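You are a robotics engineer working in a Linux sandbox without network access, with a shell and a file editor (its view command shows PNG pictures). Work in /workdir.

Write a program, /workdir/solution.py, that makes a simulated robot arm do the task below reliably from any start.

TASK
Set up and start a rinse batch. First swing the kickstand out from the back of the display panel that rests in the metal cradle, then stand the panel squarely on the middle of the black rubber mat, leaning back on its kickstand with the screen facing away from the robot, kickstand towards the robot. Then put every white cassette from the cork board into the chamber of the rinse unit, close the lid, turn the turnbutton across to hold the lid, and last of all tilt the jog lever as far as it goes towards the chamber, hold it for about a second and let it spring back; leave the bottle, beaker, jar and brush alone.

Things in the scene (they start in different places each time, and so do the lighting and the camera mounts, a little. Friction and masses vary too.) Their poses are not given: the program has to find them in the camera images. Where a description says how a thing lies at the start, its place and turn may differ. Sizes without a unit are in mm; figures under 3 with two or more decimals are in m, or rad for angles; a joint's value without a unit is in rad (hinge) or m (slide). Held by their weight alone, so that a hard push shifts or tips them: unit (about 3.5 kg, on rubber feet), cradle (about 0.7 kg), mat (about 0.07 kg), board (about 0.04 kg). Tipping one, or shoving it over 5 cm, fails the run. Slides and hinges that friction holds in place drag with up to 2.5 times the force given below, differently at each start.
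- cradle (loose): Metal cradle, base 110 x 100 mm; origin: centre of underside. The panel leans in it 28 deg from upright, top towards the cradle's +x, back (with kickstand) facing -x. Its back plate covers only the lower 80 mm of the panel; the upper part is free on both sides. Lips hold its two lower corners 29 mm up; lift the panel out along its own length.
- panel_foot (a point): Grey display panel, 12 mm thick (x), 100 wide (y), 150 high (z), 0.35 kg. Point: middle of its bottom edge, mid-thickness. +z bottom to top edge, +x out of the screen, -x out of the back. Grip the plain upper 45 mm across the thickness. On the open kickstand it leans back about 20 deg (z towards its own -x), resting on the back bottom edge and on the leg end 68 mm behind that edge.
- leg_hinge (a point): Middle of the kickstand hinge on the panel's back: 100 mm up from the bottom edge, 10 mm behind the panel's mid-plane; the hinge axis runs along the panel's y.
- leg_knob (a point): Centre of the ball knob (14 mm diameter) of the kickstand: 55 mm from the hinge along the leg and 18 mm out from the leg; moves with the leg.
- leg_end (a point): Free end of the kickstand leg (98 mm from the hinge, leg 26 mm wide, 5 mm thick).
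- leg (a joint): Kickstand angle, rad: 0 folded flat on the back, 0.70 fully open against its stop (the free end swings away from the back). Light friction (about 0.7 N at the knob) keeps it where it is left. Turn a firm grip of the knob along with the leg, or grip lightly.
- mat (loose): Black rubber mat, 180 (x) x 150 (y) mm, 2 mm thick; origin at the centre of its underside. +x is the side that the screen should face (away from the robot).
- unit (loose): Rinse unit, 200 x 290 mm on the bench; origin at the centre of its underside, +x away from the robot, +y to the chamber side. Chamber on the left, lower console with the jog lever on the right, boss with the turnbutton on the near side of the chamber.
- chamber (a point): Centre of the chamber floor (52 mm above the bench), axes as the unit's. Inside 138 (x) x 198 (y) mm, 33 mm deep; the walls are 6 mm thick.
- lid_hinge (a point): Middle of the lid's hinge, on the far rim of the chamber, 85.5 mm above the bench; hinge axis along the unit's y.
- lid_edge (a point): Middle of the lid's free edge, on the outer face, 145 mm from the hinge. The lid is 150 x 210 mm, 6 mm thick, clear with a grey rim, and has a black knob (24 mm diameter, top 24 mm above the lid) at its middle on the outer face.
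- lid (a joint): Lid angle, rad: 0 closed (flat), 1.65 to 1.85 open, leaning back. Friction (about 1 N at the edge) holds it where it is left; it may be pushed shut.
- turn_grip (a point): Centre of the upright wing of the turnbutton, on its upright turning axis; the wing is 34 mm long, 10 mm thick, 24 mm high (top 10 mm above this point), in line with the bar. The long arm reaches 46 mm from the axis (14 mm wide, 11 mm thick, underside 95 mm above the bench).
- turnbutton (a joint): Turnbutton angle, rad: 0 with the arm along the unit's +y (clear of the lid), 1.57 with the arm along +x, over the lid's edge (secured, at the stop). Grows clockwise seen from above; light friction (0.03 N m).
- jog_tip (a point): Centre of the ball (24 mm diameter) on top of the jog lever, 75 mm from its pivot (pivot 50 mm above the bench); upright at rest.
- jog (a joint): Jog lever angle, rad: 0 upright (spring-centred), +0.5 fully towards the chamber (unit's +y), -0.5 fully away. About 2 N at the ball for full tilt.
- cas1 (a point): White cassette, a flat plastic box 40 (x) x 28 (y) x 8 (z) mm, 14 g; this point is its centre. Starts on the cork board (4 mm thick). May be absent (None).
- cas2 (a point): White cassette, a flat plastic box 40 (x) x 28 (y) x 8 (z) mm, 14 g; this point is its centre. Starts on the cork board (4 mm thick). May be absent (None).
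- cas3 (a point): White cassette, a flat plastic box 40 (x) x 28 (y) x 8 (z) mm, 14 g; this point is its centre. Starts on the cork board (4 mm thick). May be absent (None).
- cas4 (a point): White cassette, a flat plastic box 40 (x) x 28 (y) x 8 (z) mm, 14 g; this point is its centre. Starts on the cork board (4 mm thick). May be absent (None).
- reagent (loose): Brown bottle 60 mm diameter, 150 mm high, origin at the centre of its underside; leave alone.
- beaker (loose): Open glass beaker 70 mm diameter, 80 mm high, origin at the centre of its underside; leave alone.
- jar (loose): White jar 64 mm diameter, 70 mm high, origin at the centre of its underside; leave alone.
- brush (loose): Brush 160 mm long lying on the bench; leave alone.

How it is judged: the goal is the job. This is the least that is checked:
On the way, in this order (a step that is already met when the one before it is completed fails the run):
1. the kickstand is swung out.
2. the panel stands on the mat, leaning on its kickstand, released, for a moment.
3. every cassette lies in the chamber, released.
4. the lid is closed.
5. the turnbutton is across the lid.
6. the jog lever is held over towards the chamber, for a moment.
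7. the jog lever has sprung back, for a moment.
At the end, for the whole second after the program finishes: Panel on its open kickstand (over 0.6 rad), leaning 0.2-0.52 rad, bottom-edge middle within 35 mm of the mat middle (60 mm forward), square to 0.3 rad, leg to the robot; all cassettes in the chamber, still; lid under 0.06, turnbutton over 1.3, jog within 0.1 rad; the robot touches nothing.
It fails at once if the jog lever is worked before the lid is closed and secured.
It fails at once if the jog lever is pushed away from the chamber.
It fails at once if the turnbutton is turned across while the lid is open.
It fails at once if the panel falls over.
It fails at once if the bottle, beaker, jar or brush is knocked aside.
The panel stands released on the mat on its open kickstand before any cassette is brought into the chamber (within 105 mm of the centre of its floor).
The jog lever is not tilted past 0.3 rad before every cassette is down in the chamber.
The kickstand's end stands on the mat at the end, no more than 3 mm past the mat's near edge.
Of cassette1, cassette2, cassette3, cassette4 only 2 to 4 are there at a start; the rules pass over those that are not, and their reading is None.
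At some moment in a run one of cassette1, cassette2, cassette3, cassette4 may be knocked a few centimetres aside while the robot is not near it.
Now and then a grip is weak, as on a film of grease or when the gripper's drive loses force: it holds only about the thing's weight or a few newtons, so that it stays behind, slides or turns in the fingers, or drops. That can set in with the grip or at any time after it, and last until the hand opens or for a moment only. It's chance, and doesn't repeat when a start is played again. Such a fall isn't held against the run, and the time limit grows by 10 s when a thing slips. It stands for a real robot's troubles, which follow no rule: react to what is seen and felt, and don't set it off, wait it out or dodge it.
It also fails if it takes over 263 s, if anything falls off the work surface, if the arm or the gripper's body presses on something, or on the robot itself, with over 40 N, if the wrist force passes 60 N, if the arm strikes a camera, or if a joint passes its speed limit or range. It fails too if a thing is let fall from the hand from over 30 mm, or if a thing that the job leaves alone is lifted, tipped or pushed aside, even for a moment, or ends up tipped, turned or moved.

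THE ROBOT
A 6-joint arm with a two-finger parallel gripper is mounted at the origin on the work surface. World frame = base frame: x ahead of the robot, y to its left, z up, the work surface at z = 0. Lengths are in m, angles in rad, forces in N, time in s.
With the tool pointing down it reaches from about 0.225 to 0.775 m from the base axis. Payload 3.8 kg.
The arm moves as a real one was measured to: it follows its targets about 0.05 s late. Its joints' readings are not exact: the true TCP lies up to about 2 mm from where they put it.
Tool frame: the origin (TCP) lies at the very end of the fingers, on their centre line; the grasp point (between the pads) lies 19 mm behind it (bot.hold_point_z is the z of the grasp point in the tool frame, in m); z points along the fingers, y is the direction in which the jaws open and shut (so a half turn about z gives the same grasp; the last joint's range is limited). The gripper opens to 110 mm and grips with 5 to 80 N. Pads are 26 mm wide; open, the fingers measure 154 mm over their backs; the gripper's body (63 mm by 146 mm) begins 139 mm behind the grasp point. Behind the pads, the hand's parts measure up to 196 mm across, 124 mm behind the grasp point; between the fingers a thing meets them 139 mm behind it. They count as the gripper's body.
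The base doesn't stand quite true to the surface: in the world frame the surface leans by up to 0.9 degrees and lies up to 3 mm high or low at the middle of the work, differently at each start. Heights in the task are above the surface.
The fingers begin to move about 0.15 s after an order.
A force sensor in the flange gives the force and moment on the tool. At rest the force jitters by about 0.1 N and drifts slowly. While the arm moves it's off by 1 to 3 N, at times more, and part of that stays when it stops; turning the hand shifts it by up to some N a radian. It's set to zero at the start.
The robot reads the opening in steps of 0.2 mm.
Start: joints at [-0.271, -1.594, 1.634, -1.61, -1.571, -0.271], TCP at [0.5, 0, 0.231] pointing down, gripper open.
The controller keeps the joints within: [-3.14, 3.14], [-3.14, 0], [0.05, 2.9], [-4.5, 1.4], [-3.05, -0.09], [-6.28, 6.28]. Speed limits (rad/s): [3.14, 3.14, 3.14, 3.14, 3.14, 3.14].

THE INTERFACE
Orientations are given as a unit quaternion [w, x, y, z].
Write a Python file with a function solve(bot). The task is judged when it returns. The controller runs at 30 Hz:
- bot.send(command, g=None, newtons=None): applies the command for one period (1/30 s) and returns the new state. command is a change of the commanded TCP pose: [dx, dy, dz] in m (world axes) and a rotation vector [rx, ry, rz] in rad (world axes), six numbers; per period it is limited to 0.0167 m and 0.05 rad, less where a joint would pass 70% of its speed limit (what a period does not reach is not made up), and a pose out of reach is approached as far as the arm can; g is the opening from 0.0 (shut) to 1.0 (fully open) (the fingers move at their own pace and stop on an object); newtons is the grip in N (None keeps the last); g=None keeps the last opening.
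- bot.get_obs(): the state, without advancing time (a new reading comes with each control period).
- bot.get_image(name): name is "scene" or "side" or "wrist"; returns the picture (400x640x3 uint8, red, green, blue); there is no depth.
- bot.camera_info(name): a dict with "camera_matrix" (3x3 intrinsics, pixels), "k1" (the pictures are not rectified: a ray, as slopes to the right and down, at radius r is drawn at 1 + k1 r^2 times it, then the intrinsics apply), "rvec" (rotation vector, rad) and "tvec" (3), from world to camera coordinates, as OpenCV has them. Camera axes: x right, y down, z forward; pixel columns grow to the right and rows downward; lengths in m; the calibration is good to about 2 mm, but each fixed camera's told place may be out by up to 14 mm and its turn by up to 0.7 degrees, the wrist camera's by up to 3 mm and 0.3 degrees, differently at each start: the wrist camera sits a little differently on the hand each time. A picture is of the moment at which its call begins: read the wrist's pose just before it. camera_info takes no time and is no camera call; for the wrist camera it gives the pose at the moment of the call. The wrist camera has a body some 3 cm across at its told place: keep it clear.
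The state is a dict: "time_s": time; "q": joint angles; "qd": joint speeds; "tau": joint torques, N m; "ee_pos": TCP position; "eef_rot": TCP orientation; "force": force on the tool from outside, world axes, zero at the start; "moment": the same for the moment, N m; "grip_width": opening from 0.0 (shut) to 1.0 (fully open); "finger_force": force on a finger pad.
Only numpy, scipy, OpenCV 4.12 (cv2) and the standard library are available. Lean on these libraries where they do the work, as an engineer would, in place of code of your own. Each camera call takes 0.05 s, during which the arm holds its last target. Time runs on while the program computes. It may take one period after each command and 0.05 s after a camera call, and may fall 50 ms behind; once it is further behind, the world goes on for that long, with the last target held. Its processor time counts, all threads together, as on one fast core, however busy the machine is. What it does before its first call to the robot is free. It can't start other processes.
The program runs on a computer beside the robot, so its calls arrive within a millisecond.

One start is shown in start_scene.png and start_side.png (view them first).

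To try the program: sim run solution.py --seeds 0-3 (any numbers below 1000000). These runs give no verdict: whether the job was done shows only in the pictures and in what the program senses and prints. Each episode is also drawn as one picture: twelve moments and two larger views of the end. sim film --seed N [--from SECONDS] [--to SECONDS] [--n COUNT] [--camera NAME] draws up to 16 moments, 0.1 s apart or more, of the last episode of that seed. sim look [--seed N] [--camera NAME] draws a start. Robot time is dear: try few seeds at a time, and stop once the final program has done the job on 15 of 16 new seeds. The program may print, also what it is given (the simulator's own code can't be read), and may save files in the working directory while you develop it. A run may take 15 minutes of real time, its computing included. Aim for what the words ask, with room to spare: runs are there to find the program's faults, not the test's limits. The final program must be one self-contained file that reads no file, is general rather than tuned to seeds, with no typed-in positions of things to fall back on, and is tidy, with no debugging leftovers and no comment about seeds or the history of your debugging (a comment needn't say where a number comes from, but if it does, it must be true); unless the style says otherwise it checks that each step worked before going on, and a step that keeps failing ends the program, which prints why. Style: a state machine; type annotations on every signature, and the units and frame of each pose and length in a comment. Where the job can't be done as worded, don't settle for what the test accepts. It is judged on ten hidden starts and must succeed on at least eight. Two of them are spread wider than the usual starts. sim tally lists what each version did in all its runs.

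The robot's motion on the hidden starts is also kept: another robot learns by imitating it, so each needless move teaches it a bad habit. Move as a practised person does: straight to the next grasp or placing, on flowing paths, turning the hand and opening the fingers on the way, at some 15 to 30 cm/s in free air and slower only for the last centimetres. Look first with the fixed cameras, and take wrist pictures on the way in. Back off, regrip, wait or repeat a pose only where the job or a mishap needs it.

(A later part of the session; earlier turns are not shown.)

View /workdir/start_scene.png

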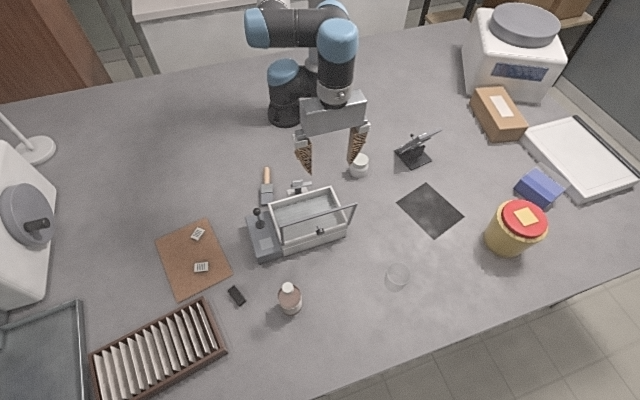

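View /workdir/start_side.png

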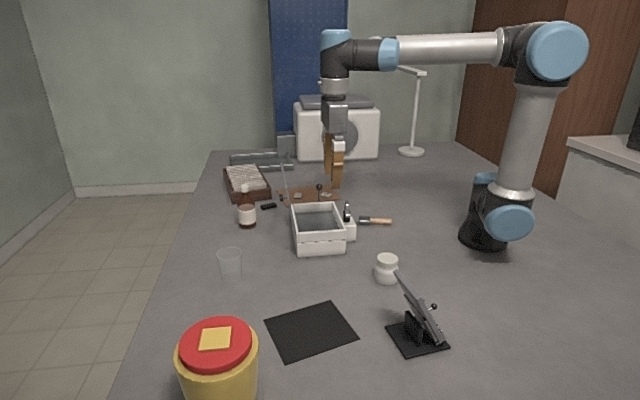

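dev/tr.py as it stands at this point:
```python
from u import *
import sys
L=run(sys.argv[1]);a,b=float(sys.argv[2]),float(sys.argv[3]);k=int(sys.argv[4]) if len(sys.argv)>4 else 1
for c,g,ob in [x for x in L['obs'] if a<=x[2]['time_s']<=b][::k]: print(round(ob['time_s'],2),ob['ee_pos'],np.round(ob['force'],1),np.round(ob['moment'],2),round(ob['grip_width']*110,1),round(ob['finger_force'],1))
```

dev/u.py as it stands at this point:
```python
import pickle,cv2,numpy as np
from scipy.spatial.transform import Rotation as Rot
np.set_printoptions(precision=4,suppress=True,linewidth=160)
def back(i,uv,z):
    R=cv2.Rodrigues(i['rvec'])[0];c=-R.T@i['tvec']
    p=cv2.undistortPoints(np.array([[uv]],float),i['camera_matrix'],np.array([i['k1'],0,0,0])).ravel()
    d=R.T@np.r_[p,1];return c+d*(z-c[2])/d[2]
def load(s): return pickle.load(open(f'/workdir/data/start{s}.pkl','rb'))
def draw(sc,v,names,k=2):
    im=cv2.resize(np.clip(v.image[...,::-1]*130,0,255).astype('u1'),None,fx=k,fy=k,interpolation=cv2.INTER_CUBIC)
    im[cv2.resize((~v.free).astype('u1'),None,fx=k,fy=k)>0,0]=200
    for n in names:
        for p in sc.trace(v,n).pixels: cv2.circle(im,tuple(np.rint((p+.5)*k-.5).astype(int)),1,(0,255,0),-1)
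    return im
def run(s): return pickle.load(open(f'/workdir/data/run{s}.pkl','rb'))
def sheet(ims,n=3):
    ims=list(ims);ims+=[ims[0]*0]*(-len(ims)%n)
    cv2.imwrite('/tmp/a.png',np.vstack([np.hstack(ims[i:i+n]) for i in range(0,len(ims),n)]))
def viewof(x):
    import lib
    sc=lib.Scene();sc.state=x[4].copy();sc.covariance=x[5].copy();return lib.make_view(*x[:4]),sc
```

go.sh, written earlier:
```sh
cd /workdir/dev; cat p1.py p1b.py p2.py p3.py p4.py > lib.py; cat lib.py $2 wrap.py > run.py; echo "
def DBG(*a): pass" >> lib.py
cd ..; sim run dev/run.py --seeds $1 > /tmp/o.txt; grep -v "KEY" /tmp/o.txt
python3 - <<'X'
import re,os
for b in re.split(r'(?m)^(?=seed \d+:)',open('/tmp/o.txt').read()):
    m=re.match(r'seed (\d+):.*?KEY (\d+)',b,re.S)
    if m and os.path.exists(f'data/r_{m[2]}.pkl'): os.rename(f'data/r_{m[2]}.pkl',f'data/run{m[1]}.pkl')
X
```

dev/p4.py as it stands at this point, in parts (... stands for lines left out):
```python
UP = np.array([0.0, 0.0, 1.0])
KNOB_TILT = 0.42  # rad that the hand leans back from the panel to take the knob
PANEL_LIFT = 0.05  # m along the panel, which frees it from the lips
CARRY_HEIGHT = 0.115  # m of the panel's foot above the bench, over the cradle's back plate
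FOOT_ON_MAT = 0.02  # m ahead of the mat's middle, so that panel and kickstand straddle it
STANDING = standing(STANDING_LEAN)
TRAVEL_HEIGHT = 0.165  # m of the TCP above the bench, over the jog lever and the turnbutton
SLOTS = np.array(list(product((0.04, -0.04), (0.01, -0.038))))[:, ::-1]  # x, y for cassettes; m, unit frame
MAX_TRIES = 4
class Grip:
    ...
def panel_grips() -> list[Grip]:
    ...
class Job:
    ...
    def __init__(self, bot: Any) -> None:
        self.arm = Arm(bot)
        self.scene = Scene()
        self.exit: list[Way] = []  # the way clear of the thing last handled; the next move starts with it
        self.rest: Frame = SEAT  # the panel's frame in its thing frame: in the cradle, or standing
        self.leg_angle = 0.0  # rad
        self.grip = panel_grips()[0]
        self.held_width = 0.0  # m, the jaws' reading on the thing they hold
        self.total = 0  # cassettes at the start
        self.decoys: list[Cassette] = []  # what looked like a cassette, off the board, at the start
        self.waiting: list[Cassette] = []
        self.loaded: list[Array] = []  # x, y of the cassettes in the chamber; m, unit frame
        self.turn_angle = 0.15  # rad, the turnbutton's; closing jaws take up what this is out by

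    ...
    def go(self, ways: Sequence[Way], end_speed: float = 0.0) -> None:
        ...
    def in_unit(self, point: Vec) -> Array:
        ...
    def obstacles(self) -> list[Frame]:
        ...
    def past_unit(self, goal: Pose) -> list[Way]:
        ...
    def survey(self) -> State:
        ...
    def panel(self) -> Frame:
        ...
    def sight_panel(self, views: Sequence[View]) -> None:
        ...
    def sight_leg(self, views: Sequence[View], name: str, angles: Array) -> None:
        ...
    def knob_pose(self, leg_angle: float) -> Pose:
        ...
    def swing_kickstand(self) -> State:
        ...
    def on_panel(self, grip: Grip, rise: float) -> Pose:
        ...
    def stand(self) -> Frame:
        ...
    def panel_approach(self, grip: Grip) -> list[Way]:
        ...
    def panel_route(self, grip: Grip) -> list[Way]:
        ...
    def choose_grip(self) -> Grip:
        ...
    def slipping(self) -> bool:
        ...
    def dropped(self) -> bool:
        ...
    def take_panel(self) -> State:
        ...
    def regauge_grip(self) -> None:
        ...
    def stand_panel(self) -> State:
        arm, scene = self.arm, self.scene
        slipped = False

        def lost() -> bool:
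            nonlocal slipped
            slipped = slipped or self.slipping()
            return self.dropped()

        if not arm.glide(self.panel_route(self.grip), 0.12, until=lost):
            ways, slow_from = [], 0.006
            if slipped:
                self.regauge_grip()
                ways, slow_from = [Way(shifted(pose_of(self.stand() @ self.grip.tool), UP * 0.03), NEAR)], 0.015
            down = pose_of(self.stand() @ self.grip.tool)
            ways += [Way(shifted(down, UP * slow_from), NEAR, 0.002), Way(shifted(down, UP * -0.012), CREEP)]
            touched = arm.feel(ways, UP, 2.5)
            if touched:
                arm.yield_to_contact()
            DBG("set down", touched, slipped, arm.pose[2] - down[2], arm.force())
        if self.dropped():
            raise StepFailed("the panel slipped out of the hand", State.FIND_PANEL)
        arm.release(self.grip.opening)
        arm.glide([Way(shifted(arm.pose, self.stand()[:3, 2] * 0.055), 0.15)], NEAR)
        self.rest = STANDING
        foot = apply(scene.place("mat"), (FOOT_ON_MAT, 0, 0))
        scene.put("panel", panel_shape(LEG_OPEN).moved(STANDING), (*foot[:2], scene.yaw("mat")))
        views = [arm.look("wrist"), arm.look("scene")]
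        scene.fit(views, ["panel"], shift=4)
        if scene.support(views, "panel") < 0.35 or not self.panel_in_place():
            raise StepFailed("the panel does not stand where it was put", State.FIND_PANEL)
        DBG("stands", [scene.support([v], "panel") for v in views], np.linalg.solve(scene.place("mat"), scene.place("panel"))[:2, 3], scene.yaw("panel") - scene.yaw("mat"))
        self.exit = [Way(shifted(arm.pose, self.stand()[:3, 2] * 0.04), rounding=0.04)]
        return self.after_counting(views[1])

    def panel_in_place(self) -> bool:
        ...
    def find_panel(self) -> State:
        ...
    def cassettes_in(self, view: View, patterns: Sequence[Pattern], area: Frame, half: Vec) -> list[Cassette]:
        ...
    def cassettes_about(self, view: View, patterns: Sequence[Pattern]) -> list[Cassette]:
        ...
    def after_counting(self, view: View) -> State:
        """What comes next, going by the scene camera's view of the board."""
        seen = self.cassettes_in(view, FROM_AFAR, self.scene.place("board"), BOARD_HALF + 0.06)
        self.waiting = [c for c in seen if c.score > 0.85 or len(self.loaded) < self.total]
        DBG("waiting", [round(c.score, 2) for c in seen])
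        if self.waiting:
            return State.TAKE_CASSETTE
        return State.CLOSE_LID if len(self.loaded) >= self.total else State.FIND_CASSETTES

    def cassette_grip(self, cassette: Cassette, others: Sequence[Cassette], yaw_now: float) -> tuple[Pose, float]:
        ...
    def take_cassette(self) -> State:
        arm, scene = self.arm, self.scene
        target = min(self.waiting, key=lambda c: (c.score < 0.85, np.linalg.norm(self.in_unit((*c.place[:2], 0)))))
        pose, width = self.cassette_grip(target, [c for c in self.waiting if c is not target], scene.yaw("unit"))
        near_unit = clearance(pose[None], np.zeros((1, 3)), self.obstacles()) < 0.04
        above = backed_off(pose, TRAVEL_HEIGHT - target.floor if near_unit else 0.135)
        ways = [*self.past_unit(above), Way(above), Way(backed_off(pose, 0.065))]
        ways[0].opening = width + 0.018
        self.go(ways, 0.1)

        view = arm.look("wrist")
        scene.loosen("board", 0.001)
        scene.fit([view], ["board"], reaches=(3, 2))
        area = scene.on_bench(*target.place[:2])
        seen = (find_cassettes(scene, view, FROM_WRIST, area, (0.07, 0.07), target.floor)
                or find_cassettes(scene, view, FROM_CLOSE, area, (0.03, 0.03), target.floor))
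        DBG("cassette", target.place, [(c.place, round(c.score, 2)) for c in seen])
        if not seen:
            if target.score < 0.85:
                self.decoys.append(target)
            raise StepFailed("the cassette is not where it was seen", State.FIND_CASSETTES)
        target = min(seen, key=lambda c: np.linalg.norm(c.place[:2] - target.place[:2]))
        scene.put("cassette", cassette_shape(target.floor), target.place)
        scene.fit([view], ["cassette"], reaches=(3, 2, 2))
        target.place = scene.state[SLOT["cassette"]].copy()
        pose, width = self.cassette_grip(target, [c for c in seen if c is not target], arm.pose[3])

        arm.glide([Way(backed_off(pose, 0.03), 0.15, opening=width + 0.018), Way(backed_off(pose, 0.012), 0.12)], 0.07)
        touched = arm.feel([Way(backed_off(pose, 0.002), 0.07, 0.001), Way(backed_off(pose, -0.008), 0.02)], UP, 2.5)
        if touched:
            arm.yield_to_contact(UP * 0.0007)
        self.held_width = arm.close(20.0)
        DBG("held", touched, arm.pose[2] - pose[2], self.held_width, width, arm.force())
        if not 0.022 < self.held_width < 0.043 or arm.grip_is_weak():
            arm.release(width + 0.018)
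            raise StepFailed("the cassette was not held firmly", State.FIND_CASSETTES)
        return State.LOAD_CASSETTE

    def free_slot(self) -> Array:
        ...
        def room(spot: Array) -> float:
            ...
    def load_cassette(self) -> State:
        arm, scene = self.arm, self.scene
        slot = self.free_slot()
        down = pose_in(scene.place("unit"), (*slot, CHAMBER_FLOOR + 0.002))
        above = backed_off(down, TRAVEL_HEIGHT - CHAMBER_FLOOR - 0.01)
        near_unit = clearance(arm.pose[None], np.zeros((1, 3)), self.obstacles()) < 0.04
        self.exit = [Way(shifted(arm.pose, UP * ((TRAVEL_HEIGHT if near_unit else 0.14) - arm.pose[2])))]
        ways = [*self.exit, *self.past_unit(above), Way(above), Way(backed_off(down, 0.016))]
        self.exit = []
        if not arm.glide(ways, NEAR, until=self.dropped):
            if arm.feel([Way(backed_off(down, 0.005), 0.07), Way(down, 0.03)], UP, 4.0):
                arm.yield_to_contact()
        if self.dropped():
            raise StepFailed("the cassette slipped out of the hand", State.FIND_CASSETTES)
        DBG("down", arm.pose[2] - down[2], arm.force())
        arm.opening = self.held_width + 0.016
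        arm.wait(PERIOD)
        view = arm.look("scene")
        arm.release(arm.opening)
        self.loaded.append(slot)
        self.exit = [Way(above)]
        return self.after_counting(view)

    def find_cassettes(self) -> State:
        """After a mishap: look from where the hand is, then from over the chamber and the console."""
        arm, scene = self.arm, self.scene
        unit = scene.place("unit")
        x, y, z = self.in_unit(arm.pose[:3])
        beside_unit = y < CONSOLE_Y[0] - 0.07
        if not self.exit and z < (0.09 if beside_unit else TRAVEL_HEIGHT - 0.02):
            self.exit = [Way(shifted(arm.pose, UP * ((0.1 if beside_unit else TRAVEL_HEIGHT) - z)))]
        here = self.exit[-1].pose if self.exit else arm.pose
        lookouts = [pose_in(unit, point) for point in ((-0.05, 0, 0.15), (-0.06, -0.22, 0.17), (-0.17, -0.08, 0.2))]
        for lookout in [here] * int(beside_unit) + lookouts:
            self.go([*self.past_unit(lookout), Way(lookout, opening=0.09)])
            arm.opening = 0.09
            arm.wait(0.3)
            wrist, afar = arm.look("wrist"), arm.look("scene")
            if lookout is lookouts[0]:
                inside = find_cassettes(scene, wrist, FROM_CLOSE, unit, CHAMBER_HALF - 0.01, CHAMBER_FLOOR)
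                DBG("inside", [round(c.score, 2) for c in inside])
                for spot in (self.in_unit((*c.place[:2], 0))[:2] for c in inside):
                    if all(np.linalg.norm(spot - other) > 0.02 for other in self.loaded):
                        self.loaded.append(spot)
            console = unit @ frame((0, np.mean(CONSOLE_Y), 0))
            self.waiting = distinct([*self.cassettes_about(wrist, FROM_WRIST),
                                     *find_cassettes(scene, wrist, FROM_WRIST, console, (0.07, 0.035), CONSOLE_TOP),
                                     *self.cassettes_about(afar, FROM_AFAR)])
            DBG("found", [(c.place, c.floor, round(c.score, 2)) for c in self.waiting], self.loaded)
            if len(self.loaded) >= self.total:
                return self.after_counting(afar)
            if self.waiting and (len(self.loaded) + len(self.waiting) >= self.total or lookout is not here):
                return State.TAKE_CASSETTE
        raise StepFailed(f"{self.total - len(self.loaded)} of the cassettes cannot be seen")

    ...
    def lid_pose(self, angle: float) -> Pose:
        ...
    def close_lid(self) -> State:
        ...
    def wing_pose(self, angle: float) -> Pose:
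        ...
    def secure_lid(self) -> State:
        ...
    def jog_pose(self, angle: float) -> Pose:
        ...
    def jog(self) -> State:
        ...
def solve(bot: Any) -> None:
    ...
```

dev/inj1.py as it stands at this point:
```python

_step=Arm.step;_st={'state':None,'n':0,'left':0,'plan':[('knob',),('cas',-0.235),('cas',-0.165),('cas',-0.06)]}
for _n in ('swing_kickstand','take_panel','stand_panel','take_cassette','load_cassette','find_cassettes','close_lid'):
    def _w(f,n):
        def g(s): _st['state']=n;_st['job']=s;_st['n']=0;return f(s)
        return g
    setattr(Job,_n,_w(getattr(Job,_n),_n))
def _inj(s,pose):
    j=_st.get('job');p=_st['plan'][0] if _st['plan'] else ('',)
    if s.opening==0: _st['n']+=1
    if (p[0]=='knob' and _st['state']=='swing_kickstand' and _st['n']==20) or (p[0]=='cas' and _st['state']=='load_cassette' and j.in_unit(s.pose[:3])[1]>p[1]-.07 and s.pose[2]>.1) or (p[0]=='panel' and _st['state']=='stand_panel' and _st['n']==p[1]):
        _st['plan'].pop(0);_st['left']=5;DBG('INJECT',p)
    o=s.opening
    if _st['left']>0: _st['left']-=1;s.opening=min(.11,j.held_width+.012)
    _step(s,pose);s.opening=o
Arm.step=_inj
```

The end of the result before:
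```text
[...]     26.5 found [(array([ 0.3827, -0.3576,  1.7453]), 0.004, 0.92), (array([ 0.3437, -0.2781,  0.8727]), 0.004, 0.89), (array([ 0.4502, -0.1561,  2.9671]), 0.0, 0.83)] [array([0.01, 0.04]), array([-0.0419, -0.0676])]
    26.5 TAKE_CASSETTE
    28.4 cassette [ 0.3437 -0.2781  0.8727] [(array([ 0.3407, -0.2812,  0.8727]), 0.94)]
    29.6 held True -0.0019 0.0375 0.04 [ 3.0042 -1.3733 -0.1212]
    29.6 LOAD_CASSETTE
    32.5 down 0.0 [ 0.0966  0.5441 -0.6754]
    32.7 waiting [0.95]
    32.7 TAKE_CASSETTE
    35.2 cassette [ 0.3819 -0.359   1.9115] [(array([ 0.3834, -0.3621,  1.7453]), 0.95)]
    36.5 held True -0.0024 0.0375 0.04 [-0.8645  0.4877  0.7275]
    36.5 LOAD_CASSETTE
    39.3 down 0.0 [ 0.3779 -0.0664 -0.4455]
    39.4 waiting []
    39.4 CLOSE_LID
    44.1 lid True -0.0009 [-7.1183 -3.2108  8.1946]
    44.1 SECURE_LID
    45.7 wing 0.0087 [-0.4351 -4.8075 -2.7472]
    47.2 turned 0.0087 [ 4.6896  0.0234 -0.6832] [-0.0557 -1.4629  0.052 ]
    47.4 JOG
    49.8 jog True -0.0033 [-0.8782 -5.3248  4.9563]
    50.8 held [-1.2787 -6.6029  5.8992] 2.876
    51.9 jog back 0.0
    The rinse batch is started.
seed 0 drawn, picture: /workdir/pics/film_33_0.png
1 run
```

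```bash
cd /workdir/dev; python3 - <<'E'
s=open('p4.py').read()
s=s.replace('''        if not arm.glide(ways, NEAR, until=self.dropped):
            if arm.feel([Way(backed_off(down, 0.005), 0.07), Way(down, 0.03)], UP, 4.0):
                arm.yield_to_contact()
        if self.dropped():
            raise''','''        lost = arm.glide(ways, NEAR, until=self.dropped)
        if not lost and arm.feel([Way(backed_off(down, 0.005), 0.07), Way(down, 0.03)], UP, 4.0):
            arm.yield_to_contact()
        if lost or self.dropped():
            spot = self.in_unit(arm.pose[:3])[:2]
            self.fell_in = spot if (np.abs(spot) < CHAMBER_HALF).all() else None
            raise''')
s=s.replace('''        self.turn_angle = 0.15''','''        self.fell_in: Array | None = None  # x, y at which one slipped out over the chamber; likewise
        self.turn_angle = 0.15''')
s=s.replace('''        self.waiting = [c for c in seen if c.score''','''        strays = [c for c in self.waiting if c.floor != BOARD_TOP]
        self.waiting = [c for c in distinct(seen + strays) if c.score''')
s=s.replace('''        pose, width = self.cassette_grip(target, [c for c in self.waiting if c is not target], scene.yaw("unit"))
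''','''        pose, width = self.cassette_grip(target, [c for c in self.waiting if c is not target], scene.yaw("unit"))
        rough = target
''').replace('''        return State.LOAD_CASSETTE
''','''        self.waiting = [c for c in self.waiting if c is not rough]
        return State.LOAD_CASSETTE
''')
s=s.replace('''                for spot in (self.in_unit((*c.place[:2], 0))[:2] for c in inside):
                    if all(np.linalg.norm(spot - other) > 0.02 for other in self.loaded):
                        self.loaded.append(spot)
''','''                if len(inside) > len(self.loaded):
                    self.loaded, self.fell_in = [self.in_unit((*c.place[:2], 0))[:2] for c in inside], None
''')
s=s.replace('''        raise StepFailed(f"{self.total - len(self.loaded)} of''','''        if self.fell_in is not None:
            print("A cassette fell over the chamber and is nowhere outside it: counted as in.")
            self.loaded, self.fell_in = [*self.loaded, self.fell_in], None
            return self.after_counting(afar)
        raise StepFailed(f"{self.total - len(self.loaded)} of''')
s=s.replace('''        if not arm.glide(self.panel_route(self.grip), 0.12, until=lost):
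''','''        fell = arm.glide(self.panel_route(self.grip), 0.12, until=lost)
        if not fell:
''').replace('''        if self.dropped():
            raise StepFailed("the panel slipped''','''        if fell or self.dropped():
            raise StepFailed("the panel slipped''')
open('p4.py','w').write(s)
E
sed -i "s/_st\['left'\]=5;/_st['left']=3 if p[0]=='cas' else 6;_st['state']='';/" inj1.py
sed "s/'plan':.*/'plan':[('panel',48),('cas',-0.235),('cas',-0.19),('cas',-0.13)]}/" inj1.py > inj2.py
cd ..; sh dev/go.sh 7,9 inj2.py 2>&1 | cut -c1-260
```

```text
seed 7: ran (16.26 s, 4.19 s of it while the program computed)
  peaks (forces smoothed over 0.04 s; joint_speed as a share of its limit): {'wrist_N': 5.34, 'joint_speed': 0.5}
  printed:
    0.0 SURVEY
    0.7 leg 0.04
    0.7 total 4 [0.98, 0.97, 0.97, 0.97, 0.77] [ 0.5893  0.0432 -0.0648  0.5036 -0.3031 -0.3445  0.3226  0.3042  0.0621  0.559   0.2836  0.699 ]
    0.7 SWING_KICKSTAND
    4.0 swung True 0.0104 [ 0.0659  1.9174 -1.3308]
    4.2 TAKE_PANEL
    4.2 grip 0.012 0.26 0.4411
    6.1 panel [0.5582 0.283  0.707 ]
    7.2 panel width 0.0098 [-0.9911 -2.7762  2.5681]
    7.7 STAND_PANEL
    9.3 INJECT ('panel', 48)
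    STAND_PANEL: the panel slipped out of the hand
    9.8 FIND_PANEL
    11.5 find panel [0.06, 0.08, 0.08, 0.08, 0.1, 0.1, 0.1, 0.1, 0.11, 0.11, 0.11, 0.11, 0.12, 0.12, 0.12, 0.12, 0.13, 0.13, 0.14, 0.15, 0.15, 0.16, 0.17, 0.17, 0.18, 0.24] [0.5677 0.2836 0.5841] True
    FIND_PANEL: the panel stands neither on the bench nor in the cradle
    11.5 FIND_PANEL
    12.6 find panel [0.05, 0.07, 0.08, 0.09, 0.1, 0.11, 0.11, 0.11, 0.11, 0.11, 0.12, 0.13, 0.13, 0.13, 0.13, 0.13, 0.14, 0.14, 0.15, 0.15, 0.16, 0.17, 0.17, 0.17, 0.19, 0.21] [0.5655 0.2988 0.6193] True
    FIND_PANEL: the panel stands neither on the bench nor in the cradle
    12.6 FIND_PANEL
    13.7 find panel [0.04, 0.07, 0.07, 0.1, 0.1, 0.1, 0.1, 0.11, 0.11, 0.11, 0.11, 0.11, 0.12, 0.12, 0.12, 0.12, 0.13, 0.13, 0.14, 0.15, 0.16, 0.16, 0.17, 0.17, 0.18, 0.21] [0.5604 0.2987 0.6323] True
    FIND_PANEL: the panel stands neither on the bench nor in the cradle
    13.7 FIND_PANEL
    14.8 find panel [0.05, 0.08, 0.08, 0.09, 0.1, 0.1, 0.1, 0.1, 0.1, 0.11, 0.11, 0.12, 0.12, 0.12, 0.12, 0.13, 0.13, 0.13, 0.15, 0.15, 0.15, 0.16, 0.17, 0.17, 0.19, 0.22] [0.5649 0.2985 0.6091] True
    FIND_PANEL: the panel stands neither on the bench nor in the cradle
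    Stopping: FIND_PANEL failed 4 times.
seed 9: ran (54.78 s, 2.19 s of it while the program computed)
  peaks (forces smoothed over 0.04 s; joint_speed as a share of its limit): {'wrist_N': 11.37, 'joint_speed': 0.51}
  printed:
    0.0 SURVEY
    0.6 leg 0.0
    0.6 total 2 [0.95, 0.94] [ 0.6165 -0.0217  0.0623  0.5263 -0.3851  0.0448  0.6235  0.2753 -0.0267  0.4032  0.2731 -0.0395]
    0.6 SWING_KICKSTAND
    4.2 swung True 0.0104 [ 0.3034 -0.3337 -1.7526]
    4.4 TAKE_PANEL
    4.4 grip 0.012 0 0.2332
    6.4 panel [ 0.4002  0.2743 -0.0492]
    7.4 panel width 0.0098 [-1.4696  2.241   0.6367]
    8.0 STAND_PANEL
    9.6 INJECT ('panel', 48)
    10.2 regauged [[-0.     -1.     -0.     -0.    ] [-0.9838  0.     -0.179  -0.0034] [ 0.179   0.     -0.9838  0.1173] [ 0.      0.      0.      1.    ]]
    10.3 set down True True 0.0417 [-2.2323  4.9974 -2.0317]
    STAND_PANEL: the panel does not stand where it was put
    11.1 FIND_PANEL
    12.4 find panel [0.08, 0.13, 0.13, 0.14, 0.14, 0.15, 0.15, 0.15, 0.15, 0.16, 0.16, 0.16, 0.18, 0.23, 0.24, 0.26, 0.27, 0.28, 0.3, 0.32, 0.33, 0.35, 0.35, 0.38, 0.39, 0.51] [0.629  0.2822 0.0112] False
    12.4 waiting [0.96, 0.95]
    12.4 TAKE_CASSETTE
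    15.3 cassette [ 0.4649 -0.3607  0.9185] [(array([ 0.465 , -0.3606,  0.8726]), 0.92)]
    16.6 held True -0.0018 0.0256 0.028 [-1.1381  1.7229 -0.2165]
    16.6 LOAD_CASSETTE
    17.3 INJECT ('cas', -0.235)
    LOAD_CASSETTE: the cassette slipped out of the hand
    17.8 FIND_CASSETTES
    19.5 inside []
    19.5 found [(array([ 0.556 , -0.4051,  2.0944]), 0.004, 0.93), (array([ 0.5035, -0.2641,  0.8726]), 0.0, 0.88)] []
    19.5 TAKE_CASSETTE
    21.1 cassette [ 0.5035 -0.2641  0.8726] [(array([ 0.5036, -0.2655,  0.8726]), 0.86)]
    22.4 held True -0.0018 0.0256 0.028 [-0.8238  1.6789 -0.3867]
    22.4 LOAD_CASSETTE
    22.9 INJECT ('cas', -0.19)
    LOAD_CASSETTE: the cassette slipped out of the hand
    23.4 FIND_CASSETTES
    24.9 inside []
    25.0 found [(array([ 0.5561, -0.4051,  2.0944]), 0.004, 0.94), (array([ 0.5291, -0.2431,  0.5236]), 0.0, 0.82)] []
    25.0 TAKE_CASSETTE
    26.9 cassette [ 0.5561 -0.4051  2.0944] [(array([ 0.5563, -0.4051,  2.0944]), 0.95)]
    28.2 held True -0.0016 0.0375 0.04 [-0.8298  0.6109  0.0083]
    28.2 LOAD_CASSETTE
    29.5 INJECT ('cas', -0.13)
    LOAD_CASSETTE: the cassette slipped out of the hand
    30.1 FIND_CASSETTES
    31.1 inside []
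    31.2 found [(array([ 0.5288, -0.243 ,  0.5236]), 0.0, 0.81)] []
    31.2 TAKE_CASSETTE
    32.6 cassette [ 0.5288 -0.243   0.5236] [(array([ 0.5289, -0.246 ,  0.5236]), 0.87)]
    33.8 held True -0.0016 0.0256 0.028 [ 0.2134  0.8621 -0.0123]
    33.8 LOAD_CASSETTE
    36.3 down 0.0 [-0.3773 -0.1214 -0.1156]
    36.5 waiting []
    36.5 FIND_CASSETTES
    37.8 inside [0.89]
    37.9 found [] [array([0.01, 0.04])]
    39.5 found [] [array([0.01, 0.04])]
    40.9 found [] [array([0.01, 0.04])]
    A cassette fell over the chamber and is nowhere outside it: counted as in.
    40.9 waiting []
    40.9 CLOSE_LID
    45.5 lid True -0.0003 [-3.9432  3.3602 13.2756]
    45.5 SECURE_LID
    47.0 wing 0.0087 [ 6.7013 -0.1853 -4.2228]
    48.5 turned 0.0087 [-0.3594  3.7723  1.9273] [ 1.3297 -0.0306  0.0339]
    48.7 JOG
    51.2 jog True -0.0041 [-0.5404 -6.573   4.1435]
    52.2 held [-0.6632 -7.661   4.8436] 3.4282
    53.3 jog back 0.0
    The rinse batch is started.
seed 7 drawn, picture: /workdir/pics/film_35_7.png
seed 9 drawn, picture: /workdir/pics/film_35_9.png
2 run
```

```bash
cd /workdir/dev; python3 tr.py 9 9.5 10.6 2; python3 -c "
from u import *
L=run(9);M=run(7);I=L['img'];print([(i,x[0],round(x[3]['time_s'],1)) for i,x in enumerate(I)])
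f=lambda t,n:min((x for x in I if x[0]==n),key=lambda x:abs(x[3]['time_s']-t))
sheet([x[2][...,::-1] for x in (M['img'][-3],M['img'][-1],f(10,'side'),f(11.2,'side'),f(31,'wrist'),f(37.7,'wrist'),f(39.4,'wrist'),f(40.8,'wrist'),I[-3])])"
```

View /tmp/a.png

```text
9.53 [0.6031 0.276  0.1998] [-1.9  1.8 -2.8] [0.02 0.88 0.06] 9.8 60.0
9.59 [0.6072 0.276  0.1865] [-1.5  1.8 -3.7] [0.04 1.01 0.04] 9.8 60.0
9.66 [0.6082 0.276  0.172 ] [-1.3  2.3 -4.8] [0.04 1.27 0.04] 9.8 60.0
9.72 [0.608  0.2759 0.1598] [-1.4  3.  -5.8] [0.02 1.15 0.05] 11.6 8.8
10.28 [0.6086 0.2756 0.1544] [-1.5  2.5 -0.3] [0.03 0.8  0.05] 21.8 0.0
10.34 [0.6085 0.2759 0.154 ] [-1.6  2.  -0.6] [-0.    0.81  0.03] 21.8 0.0
10.41 [0.6087 0.2756 0.1544] [-1.4  2.  -0.5] [0.   0.8  0.04] 20.3 0.0
10.47 [0.6087 0.2756 0.1545] [-1.7  2.4 -0.9] [0.03 0.81 0.04] 10.6 0.0
10.54 [0.6086 0.2756 0.1544] [-1.7  2.2 -0.6] [0.03 0.81 0.05] 28.8 0.0
[(0, 'wrist', 0.0), (1, 'scene', 0.1), (2, 'side', 0.1), (3, 'wrist', 2.4), (4, 'wrist', 6.4), (5, 'scene', 9.7), (6, 'side', 9.8), (7, 'wrist', 11.0), (8, 'scene', 11.1), (9, 'wrist', 11.3), (10, 'scene', 11.4), (11, 'side', 11.4), (12, 'wrist', 15.3), (13, 'wrist', 19.4), (14, 'scene', 19.4), (15, 'wrist', 21.1), (16, 'wrist', 24.9), (17, 'scene', 24.9), (18, 'wrist', 26.9), (19, 'wrist', 31.0), (20, 'scene', 31.1), (21, 'wrist', 32.6), (22, 'scene', 36.3), (23, 'wrist', 37.7), (24, 'scene', 37.8), (25, 'wrist', 39.4), (26, 'scene', 39.4), (27, 'wrist', 40.8), (28, 'scene', 40.8), (29, 'wrist', 53.3), (30, 'wrist', 53.3), (31, 'scene', 53.4), (32, 'side', 53.4)]
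```

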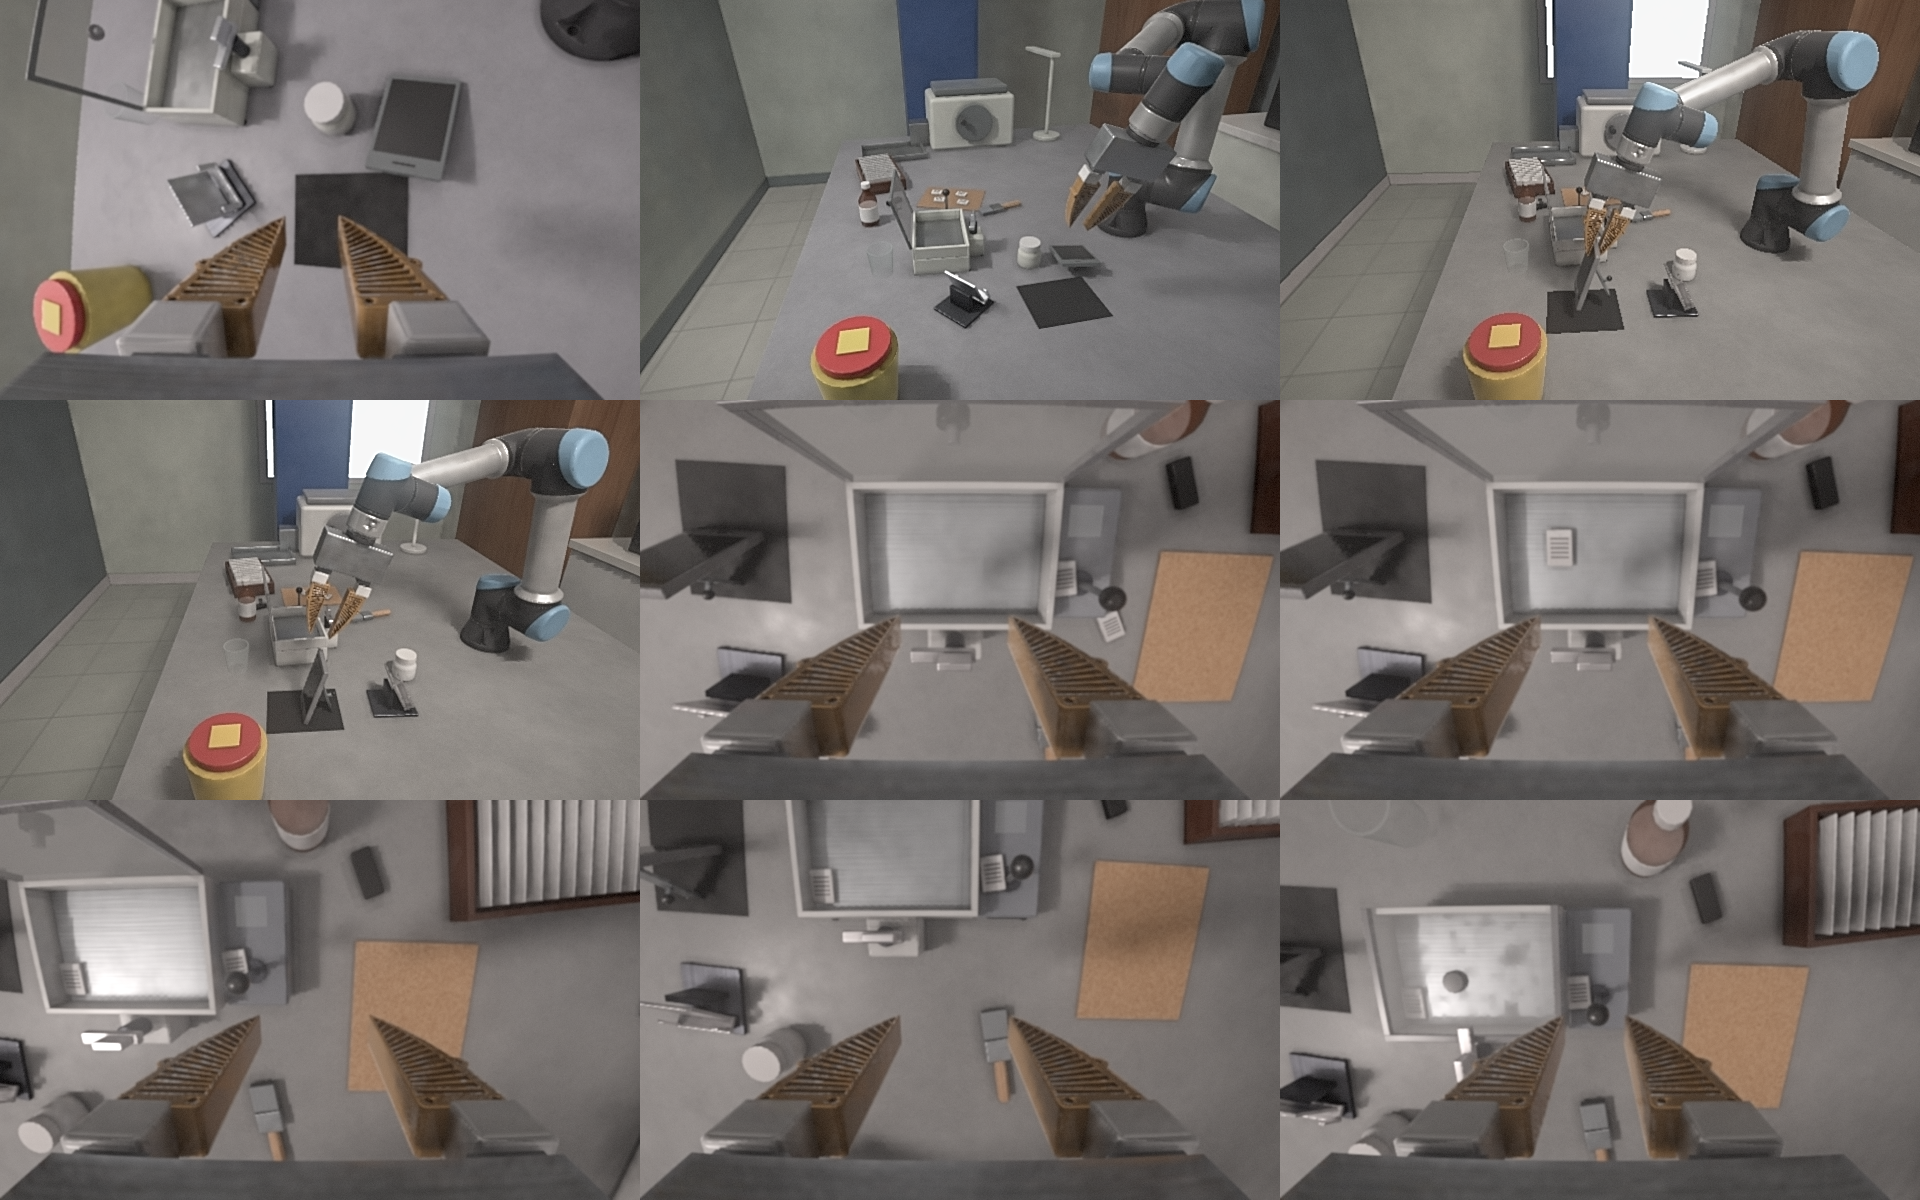

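```bash
cd /workdir/dev; python3 tr.py 10 8.5 8.8; python3 tr.py 10 11.2 11.8 2; python3 - <<'E'
s=open('p4.py').read()
s=s.replace('''            spot = self.in_unit(arm.pose[:3])[:2]
            self.fell_in = spot if (np.abs(spot) < CHAMBER_HALF).all() else None
''','').replace('''        self.fell_in: Array | None = None  # x, y at which one slipped out over the chamber; likewise
''','').replace("self.loaded, self.fell_in = [self.in_unit((*c.place[:2], 0))[:2] for c in inside], None","self.loaded = [self.in_unit((*c.place[:2], 0))[:2] for c in inside]")
a=s.index("        if self.fell_in is not");b=s.index('        raise StepFailed(f"{self.total - len')
s=s[:a]+s[b:]
s=s.replace("FROM_WRIST, console","FROM_CLOSE, console")
open('p4.py','w').write(s)
E
cd ..; sh dev/go.sh 11-14,16,18 2>&1 | grep -v "^ *[0-9.]* [A-Z_]*$" | cut -c1-200
```

```text
8.51 [0.5354 0.2652 0.2131] [ 1.2 -1.8 -3.6] [-0.19  1.3  -0.03] 97.2 60.0
8.54 [0.5293 0.2675 0.2132] [ 0.  -0.8 -4.2] [-0.22  1.34 -0.01] 97.2 60.0
8.57 [0.5233 0.2699 0.2133] [ 0.8 -0.4 -3.2] [-0.22  1.42 -0.04] 97.2 60.0
8.61 [0.5171 0.2723 0.2134] [-0.4 -0.6 -2. ] [-0.2   1.41 -0.01] 96.2 60.8
8.64 [0.5111 0.2747 0.2135] [-0.2  0.1 -2.6] [-0.24  1.51 -0.02] 96.1 57.2
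8.68 [0.505  0.2771 0.2136] [ 0.3 -0.6 -4.2] [-0.24  1.55 -0.01] 96.1 56.7
8.71 [0.4989 0.2794 0.2136] [ 0.8  0.  -4.1] [-0.23  1.61 -0.03] 96.1 56.6
8.74 [0.4928 0.2819 0.2138] [ 0.3 -0.3 -4.3] [-0.23  1.66 -0.02] 96.1 56.6
8.78 [0.4867 0.2842 0.2138] [ 0.4 -0.8 -5. ] [-0.23  1.69 -0.01] 96.1 56.5
11.22 [0.4447 0.3006 0.1039] [ 0.2  0.3 -4. ] [-0.22  2.22 -0.01] 96.1 56.5
11.28 [0.4447 0.3005 0.1029] [ 0.2 -0.3 -3.5] [-0.19  2.2   0.01] 96.1 56.5
11.35 [0.4446 0.3005 0.1019] [ 0.5 -0.2 -3.6] [-0.21  2.22 -0.  ] 96.1 56.5
11.42 [0.4448 0.3006 0.1011] [ 0.7 -0.6  0.1] [-0.23  1.45 -0.08] 96.1 56.5
11.48 [0.4452 0.3005 0.1008] [-0.2 -1.6  3.7] [-0.31  1.02 -0.19] 96.1 56.5
11.55 [0.4451 0.3005 0.101 ] [ 0.8 -0.5  0.1] [-0.21  1.53 -0.09] 96.1 56.5
11.62 [0.4451 0.3005 0.101 ] [ 0.9 -1.1 -0.1] [-0.2   1.5  -0.08] 96.1 56.5
11.68 [0.445  0.3005 0.101 ] [ 0.7 -0.6 -0.3] [-0.14  1.57 -0.01] 103.7 0.0
11.75 [0.4447 0.3005 0.1015] [ 0.5 -0.2 -0.8] [-0.15  1.6  -0.01] 108.4 0.0
seed 11: ran (40.02 s, 0.47 s of it while the program computed)
  peaks (forces smoothed over 0.04 s; joint_speed as a share of its limit): {'wrist_N': 9.43, 'joint_speed': 0.51}
  printed:
    0.6 leg 0.04
    0.6 total 2 [0.94, 0.93, 0.86] [ 0.5895 -0.0477 -0.1134  0.3895 -0.3471  0.2789  0.5011  0.1671  0.1519  0.3759  0.3825 -0.2341]
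    4.6 swung True 0.0104 [-3.0803  0.2827 -1.5599]
    4.8 grip 0.012 0 0.2228
    6.8 panel [ 0.3771  0.383  -0.2503]
    7.9 panel width 0.0098 [1.2551 0.5937 6.1047]
    11.3 set down True False 0.0011 [-3.0193  0.4425  9.9136]
    12.2 stands [0.6968846077208719, 0.5486268210433175] [ 0.0201 -0.0005] -0.0102
    12.2 waiting [0.91, 0.91]
    14.9 cassette [ 0.3926 -0.2941  3.0711] [(array([ 0.3911, -0.297 ,  0.    ]), 0.92)]
    16.2 held True -0.0037 0.0249 0.028 [ 0.1424 -0.0838  2.4112]
    18.8 down 0.0 [-0.5577  0.0807  0.9093]
    19.0 waiting [0.9]
    21.5 cassette [ 0.3491 -0.3839  2.8977] [(array([ 0.3506, -0.3883,  2.9671]), 0.93)]
    22.8 held True -0.0037 0.0249 0.028 [-0.0795 -0.3576  2.3473]
    25.7 down 0.0 [-0.4278  0.5421  1.3725]
    25.9 waiting []
    30.7 lid True -0.0022 [ 0.6151  2.1487 10.4483]
    32.2 wing 0.0085 [ 7.093  -0.7148 -2.1908]
    33.8 turned 0.0085 [-0.4265  3.8242  2.1155] [ 1.4353 -0.0597  0.0576]
    36.5 jog True -0.0041 [-2.1532 -5.8578  5.5826]
    37.5 held [-1.9098 -6.6629  6.2666] 3.0458
    38.6 jog back 0.0
    The rinse batch is started.
seed 12: ran (45.18 s, 0.47 s of it while the program computed)
  peaks (forces smoothed over 0.04 s; joint_speed as a share of its limit): {'wrist_N': 10.81, 'joint_speed': 0.57}
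  printed:
    0.6 leg 0.0
    0.6 total 3 [0.97, 0.96, 0.95] [ 0.6035 -0.06   -0.0781  0.4311 -0.3697  0.1196  0.3464  0.2822  0.1639  0.5568  0.3444  0.4612]
    4.1 swung True 0.0104 [ 0.724   0.6152 -2.5119]
    4.3 grip 0.1 0.85 0.8744
    5.8 panel [0.5533 0.3447 0.4782]
    6.7 panel width 0.0972 [-0.3136 -0.988   1.3996]
    10.2 set down True False -0.0007 [-6.5847 -2.1126  9.4905]
    11.1 stands [0.721000198280526, 0.5404957209280192] [ 0.0159 -0.0009] -0.0105
    11.1 waiting [0.96, 0.96, 0.95]
    14.2 cassette [ 0.5016 -0.4115  0.4665] [(array([ 0.5   , -0.4114,  0.5236]), 0.92)]
    15.4 held True -0.0017 0.0256 0.028 [-0.8636 -0.5521 -0.4893]
    18.2 down 0.0 [-0.9303  0.7079  0.184 ]
    18.4 waiting [0.96, 0.95]
    20.7 cassette [ 0.4703 -0.4005  0.1179] [(array([ 0.4702, -0.4019,  0.    ]), 0.93)]
    21.9 held True -0.0016 0.0256 0.028 [-1.2283 -0.0853  0.996 ]
    24.6 down 0.0 [-0.5208  0.8434  0.4936]
    24.8 waiting [0.95]
    27.2 cassette [ 0.3583 -0.356   0.6411] [(array([ 0.3582, -0.3559,  0.6982]), 0.94)]
    28.4 held True -0.0017 0.0249 0.028 [-0.7485 -0.488   2.6888]
    31.1 down 0.0 [-0.6427  0.5104  0.0444]
    31.3 waiting []
    36.0 lid True -0.0007 [-0.5678 -0.0978  9.8095]
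    37.5 wing 0.009 [ 8.7273 -1.5285 -3.6171]
    39.0 turned 0.0087 [ 7.7006 -1.1688 -2.8919] [-0.4087 -2.7759  0.0939]
    41.7 jog True -0.0033 [-2.3731 -5.2486  6.0953]
    42.7 held [-3.2484 -5.6758  6.674 ] 3.0113
    43.7 jog back 0.0
    The rinse batch is started.
seed 13: ran (41.0 s, 0.58 s of it while the program computed)
  peaks (forces smoothed over 0.04 s; joint_speed as a share of its limit): {'wrist_N': 11.35, 'joint_speed': 0.54}
  printed:
    0.7 leg 0.0
    0.7 total 2 [0.97, 0.94] [ 0.5474 -0.1298 -0.0626  0.4143 -0.4436 -0.5175  0.4662  0.4814  0.2716  0.6774  0.1667 -0.3143]
    3.9 swung True 0.0104 [ 0.3517  1.1231 -2.2375]
    4.1 grip 0.012 0.52 0.7
    5.9 panel [ 0.6777  0.1668 -0.2966]
    6.9 panel width 0.0098 [ 0.3505 -2.7975  5.8114]
    11.2 set down True False 0.0024 [-1.9169 -8.1293  6.6231]
    12.0 stands [0.6960291223793788, 0.6185007423619111] [ 0.0185 -0.0015] -0.0003
    12.0 waiting [0.98, 0.95, 0.79]
    16.3 cassette [ 0.4899 -0.4316  1.4019] [(array([ 0.4915, -0.4301,  1.3963]), 0.93)]
    17.6 held True -0.0025 0.0375 0.04 [0.4726 1.5393 0.9224]
    20.1 down 0.0 [ 0.0563 -0.0175  0.8791]
    20.3 waiting [0.95]
    22.8 cassette [ 0.4323 -0.5139  1.2274] [(array([ 0.4354, -0.5138,  1.2217]), 0.95)]
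    24.1 held True -0.0035 0.0375 0.04 [0.599  1.0986 0.7703]
    26.9 down 0.0 [1.1633 1.1249 0.477 ]
    27.1 waiting []
    31.8 lid True 0.0001 [ 0.7558 -0.0208 13.0721]
    33.3 wing 0.0087 [ 9.4576 -3.6753 -3.0805]
    34.8 turned 0.0087 [ 9.2973 -2.135  -5.0855] [-0.9853 -2.9439  0.0876]
    37.5 jog True -0.0033 [-0.7314 -5.859   5.9795]
    38.5 held [-0.9569 -6.4542  6.231 ] 3.5838
    39.5 jog back 0.0
    The rinse batch is started.
seed 14: ran (51.05 s, 0.57 s of it while the program computed)
  peaks (forces smoothed over 0.04 s; joint_speed as a share of its limit): {'wrist_N': 15.54, 'joint_speed': 0.54}
  printed:
    0.7 leg 0.06
    0.7 total 4 [0.98, 0.98, 0.97, 0.96, 0.77] [ 0.5697  0.0249  0.0824  0.4903 -0.3237  0.1605  0.6053  0.3025 -0.0265  0.5321  0.4695  0.0903]
    4.7 swung True 0.0104 [ 1.0432 -0.1192 -2.3858]
    4.9 grip 0.012 0.52 0.7202
    6.7 panel [0.5314 0.4722 0.1028]
    7.8 panel width 0.01 [-1.2135  1.3372  4.9487]
    11.0 set down True False 0.001 [-3.883   0.2884  7.663 ]
    11.8 stands [0.6643109061518645, 0.5363887105290935] [ 0.0194 -0.0013] -0.0103
    11.8 waiting [0.98, 0.98, 0.97, 0.96]
    14.9 cassette [ 0.5192 -0.2687  1.558 ] [(array([ 0.5176, -0.2687,  1.5708]), 0.97)]
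    16.0 held True 0.0007 0.0375 0.04 [-0.8081  0.2707  0.1805]
    18.5 down 0.0033 [-4.2285  0.1213 18.4531]
    18.6 waiting [0.97, 0.96, 0.96]
    20.9 cassette [ 0.4404 -0.2983  0.336 ] [(array([ 0.4403, -0.2968,  0.3491]), 0.98), (array([ 0.4898, -0.3388,  0.8727]), 0.94)]
    22.0 held True 0.0001 0.0249 0.028 [0.6446 0.3701 2.5056]
    24.7 down 0.0 [ 0.1919 -0.4132  1.0105]
    24.9 waiting [0.96, 0.96]
    27.2 cassette [ 0.4907 -0.341   0.8578] [(array([ 0.4906, -0.3394,  0.8727]), 0.94), (array([ 0.5521, -0.3574,  1.2218]), 0.94)]
    28.3 held True 0.0002 0.0249 0.028 [0.3449 0.027  2.2621]
    31.0 down 0.0 [-0.0605  0.0001  0.9406]
    31.2 waiting [0.96]
    33.3 cassette [ 0.5522 -0.3592  1.2077] [(array([ 0.5521, -0.3561,  1.2218]), 0.97)]
    34.5 held True 0.0002 0.0367 0.04 [0.1315 0.6055 1.7318]
    37.1 down 0.0 [0.4619 0.0436 0.6788]
    37.2 waiting []
    41.9 lid True 0.0011 [-0.3839  0.7104  9.2927]
    43.4 wing 0.0089 [ 8.2181 -0.2629 -3.781 ]
    44.9 turned 0.0089 [ 6.1535  0.3752 -2.689 ] [ 0.102  -2.0503  0.0584]
    47.5 jog True -0.0033 [-0.1621 -5.6922  5.8822]
    48.5 held [ 0.0703 -6.4792  6.5829] 2.8847
    49.6 jog back 0.0
    The rinse batch is started.
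seed 16: ran (45.4 s, 0.35 s of it while the program computed)
  peaks (forces smoothed over 0.04 s; joint_speed as a share of its limit): {'wrist_N': 11.11, 'joint_speed': 0.58}
  printed:
    0.5 leg 0.0
    0.5 total 3 [0.96, 0.96, 0.95] [ 0.5592 -0.1254 -0.0409  0.4902 -0.4401  0.1416  0.4874  0.3155  0.225   0.6722  0.1437 -0.1263]
    3.5 swung True 0.0104 [ 1.282  -0.5047 -1.6952]
    3.8 grip 0.012 0.75 0.9169
    5.5 panel [ 0.6705  0.1439 -0.1592]
    6.6 panel width 0.0098 [0.8101 2.9043 2.7479]
    10.6 set down True False 0.0007 [-2.9825 -1.8083 12.1659]
    11.4 stands [0.7298702739590238, 0.6420745901836236] [ 0.0175 -0.0005] 0.0151
    11.4 waiting [0.97, 0.96, 0.95]
    15.1 cassette [ 0.5712 -0.388   1.536 ] [(array([ 0.5713, -0.3894,  1.5708]), 0.9)]
    16.3 held True -0.0011 0.0375 0.04 [ 0.2142 -0.3226  0.3097]
    18.8 down 0.0 [-0.7385 -0.7548 -0.1084]
    18.9 waiting [0.97, 0.95]
    21.2 cassette [ 0.4665 -0.4336  0.838 ] [(array([ 0.5266, -0.474 ,  2.618 ]), 0.95), (array([ 0.4651, -0.4365,  0.8726]), 0.94)]
    22.4 held True -0.0016 0.0256 0.028 [1.2173 0.8637 1.0919]
    25.2 down 0.0 [-0.0599 -0.626   0.9403]
    25.4 waiting [0.96]
    27.6 cassette [ 0.5267 -0.4718  2.5844] [(array([ 0.5268, -0.4732,  2.618 ]), 0.91)]
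    28.9 held True -0.0016 0.0256 0.028 [-1.5785  0.3482  0.7295]
    31.4 down 0.0 [-0.5708 -0.0893  0.5064]
    31.6 waiting []
    36.1 lid True 0.001 [-0.6627  4.5844 13.0768]
    37.7 wing 0.0087 [ 7.5802  1.2568 -1.1212]
    39.2 turned 0.0087 [ 5.2406 -1.5811 -1.9611] [-0.3793 -1.9968  0.108 ]
    41.9 jog True -0.0037 [-1.3059 -7.2906  5.037 ]
    42.9 held [-1.8634 -8.3501  5.9917] 3.7442
    44.0 jog back 0.0
    The rinse batch is started.
seed 18: ran (50.67 s, 0.48 s of it while the program computed)
  peaks (forces smoothed over 0.04 s; joint_speed as a share of its limit): {'wrist_N': 12.42, 'joint_speed': 0.47}
  printed:
    0.6 leg 0.08
    0.6 total 4 [0.93, 0.93, 0.92, 0.92, 0.83] [ 0.5899  0.0138 -0.1038  0.4788 -0.3015  0.0724  0.4814  0.2196  0.2373  0.4701  0.3634  0.3775]
    4.2 swung True 0.0104 [ 1.9342 -1.5178 -2.0547]
    4.4 grip 0.012 0 0.2176
    6.4 panel [0.4714 0.3679 0.3471]
    7.4 panel width 0.01 [-2.1925 -1.8601  8.6444]
    10.5 set down True False 0.0013 [-2.0674 -1.5744  7.2605]
    11.3 stands [0.5925173495297528, 0.3591724016718083] [ 0.018  -0.0009] 0.0042
    11.3 waiting [0.92, 0.91, 0.91, 0.9]
    13.9 cassette [ 0.5202 -0.2807  3.0382] [(array([ 0.4929, -0.2807,  2.9671]), 0.93), (array([ 0.5094, -0.3377,  1.0472]), 0.89)]
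    15.2 held True -0.0018 0.0256 0.028 [-0.5211 -0.0237  0.5781]
    17.8 down 0.0 [ 0.0346 -0.2581 -0.1128]
    17.9 waiting [0.94, 0.93, 0.92]
    20.0 cassette [ 0.4645 -0.2742  1.4675] [(array([ 0.4358, -0.2727,  1.3963]), 0.92), (array([ 0.5092, -0.3372,  1.0472]), 0.9)]
    21.3 held True -0.0017 0.0367 0.04 [ 0.5867 -0.0361  2.1881]
    23.9 down 0.0 [ 0.0691 -0.5307 -0.113 ]
    24.1 waiting [0.94, 0.93]
    26.4 cassette [ 0.5392 -0.3363  1.1182] [(array([ 0.5104, -0.3363,  1.0472]), 0.91)]
    27.7 held True -0.0024 0.0367 0.04 [1.0628 0.0408 0.5731]
    30.2 down 0.0 [ 0.0722 -0.3951  0.6334]
    30.4 waiting [0.92]
    32.5 cassette [ 0.4214 -0.3372  1.4649] [(array([ 0.3881, -0.3357,  1.5708]), 0.92)]
    33.8 held True -0.0011 0.0367 0.04 [ 0.9163 -0.1807  1.7814]
    36.4 down 0.0 [-0.0368 -0.0041  0.5294]
    36.6 waiting []
    41.3 lid True -0.0011 [-0.4525 -2.4507 10.1426]
    42.9 wing 0.0089 [ 6.2617 -3.9688 -1.4261]
    44.4 turned 0.0087 [1.4642 2.932  1.9541] [ 1.0796 -0.3913  0.1441]
    47.1 jog True -0.0045 [-2.1888 -6.2919  6.8091]
    48.1 held [-2.5379 -7.098   7.6904] 3.3984
    49.2 jog back 0.0
    The rinse batch is started.
seed 11 drawn, picture: /workdir/pics/film_41_11.png
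seed 12 drawn, picture: /workdir/pics/film_41_12.png
seed 13 drawn, picture: /workdir/pics/film_41_13.png
seed 14 drawn, picture: /workdir/pics/film_41_14.png
seed 16 drawn, picture: /workdir/pics/film_41_16.png
seed 18 drawn, picture: /workdir/pics/film_41_18.png
6 run
```

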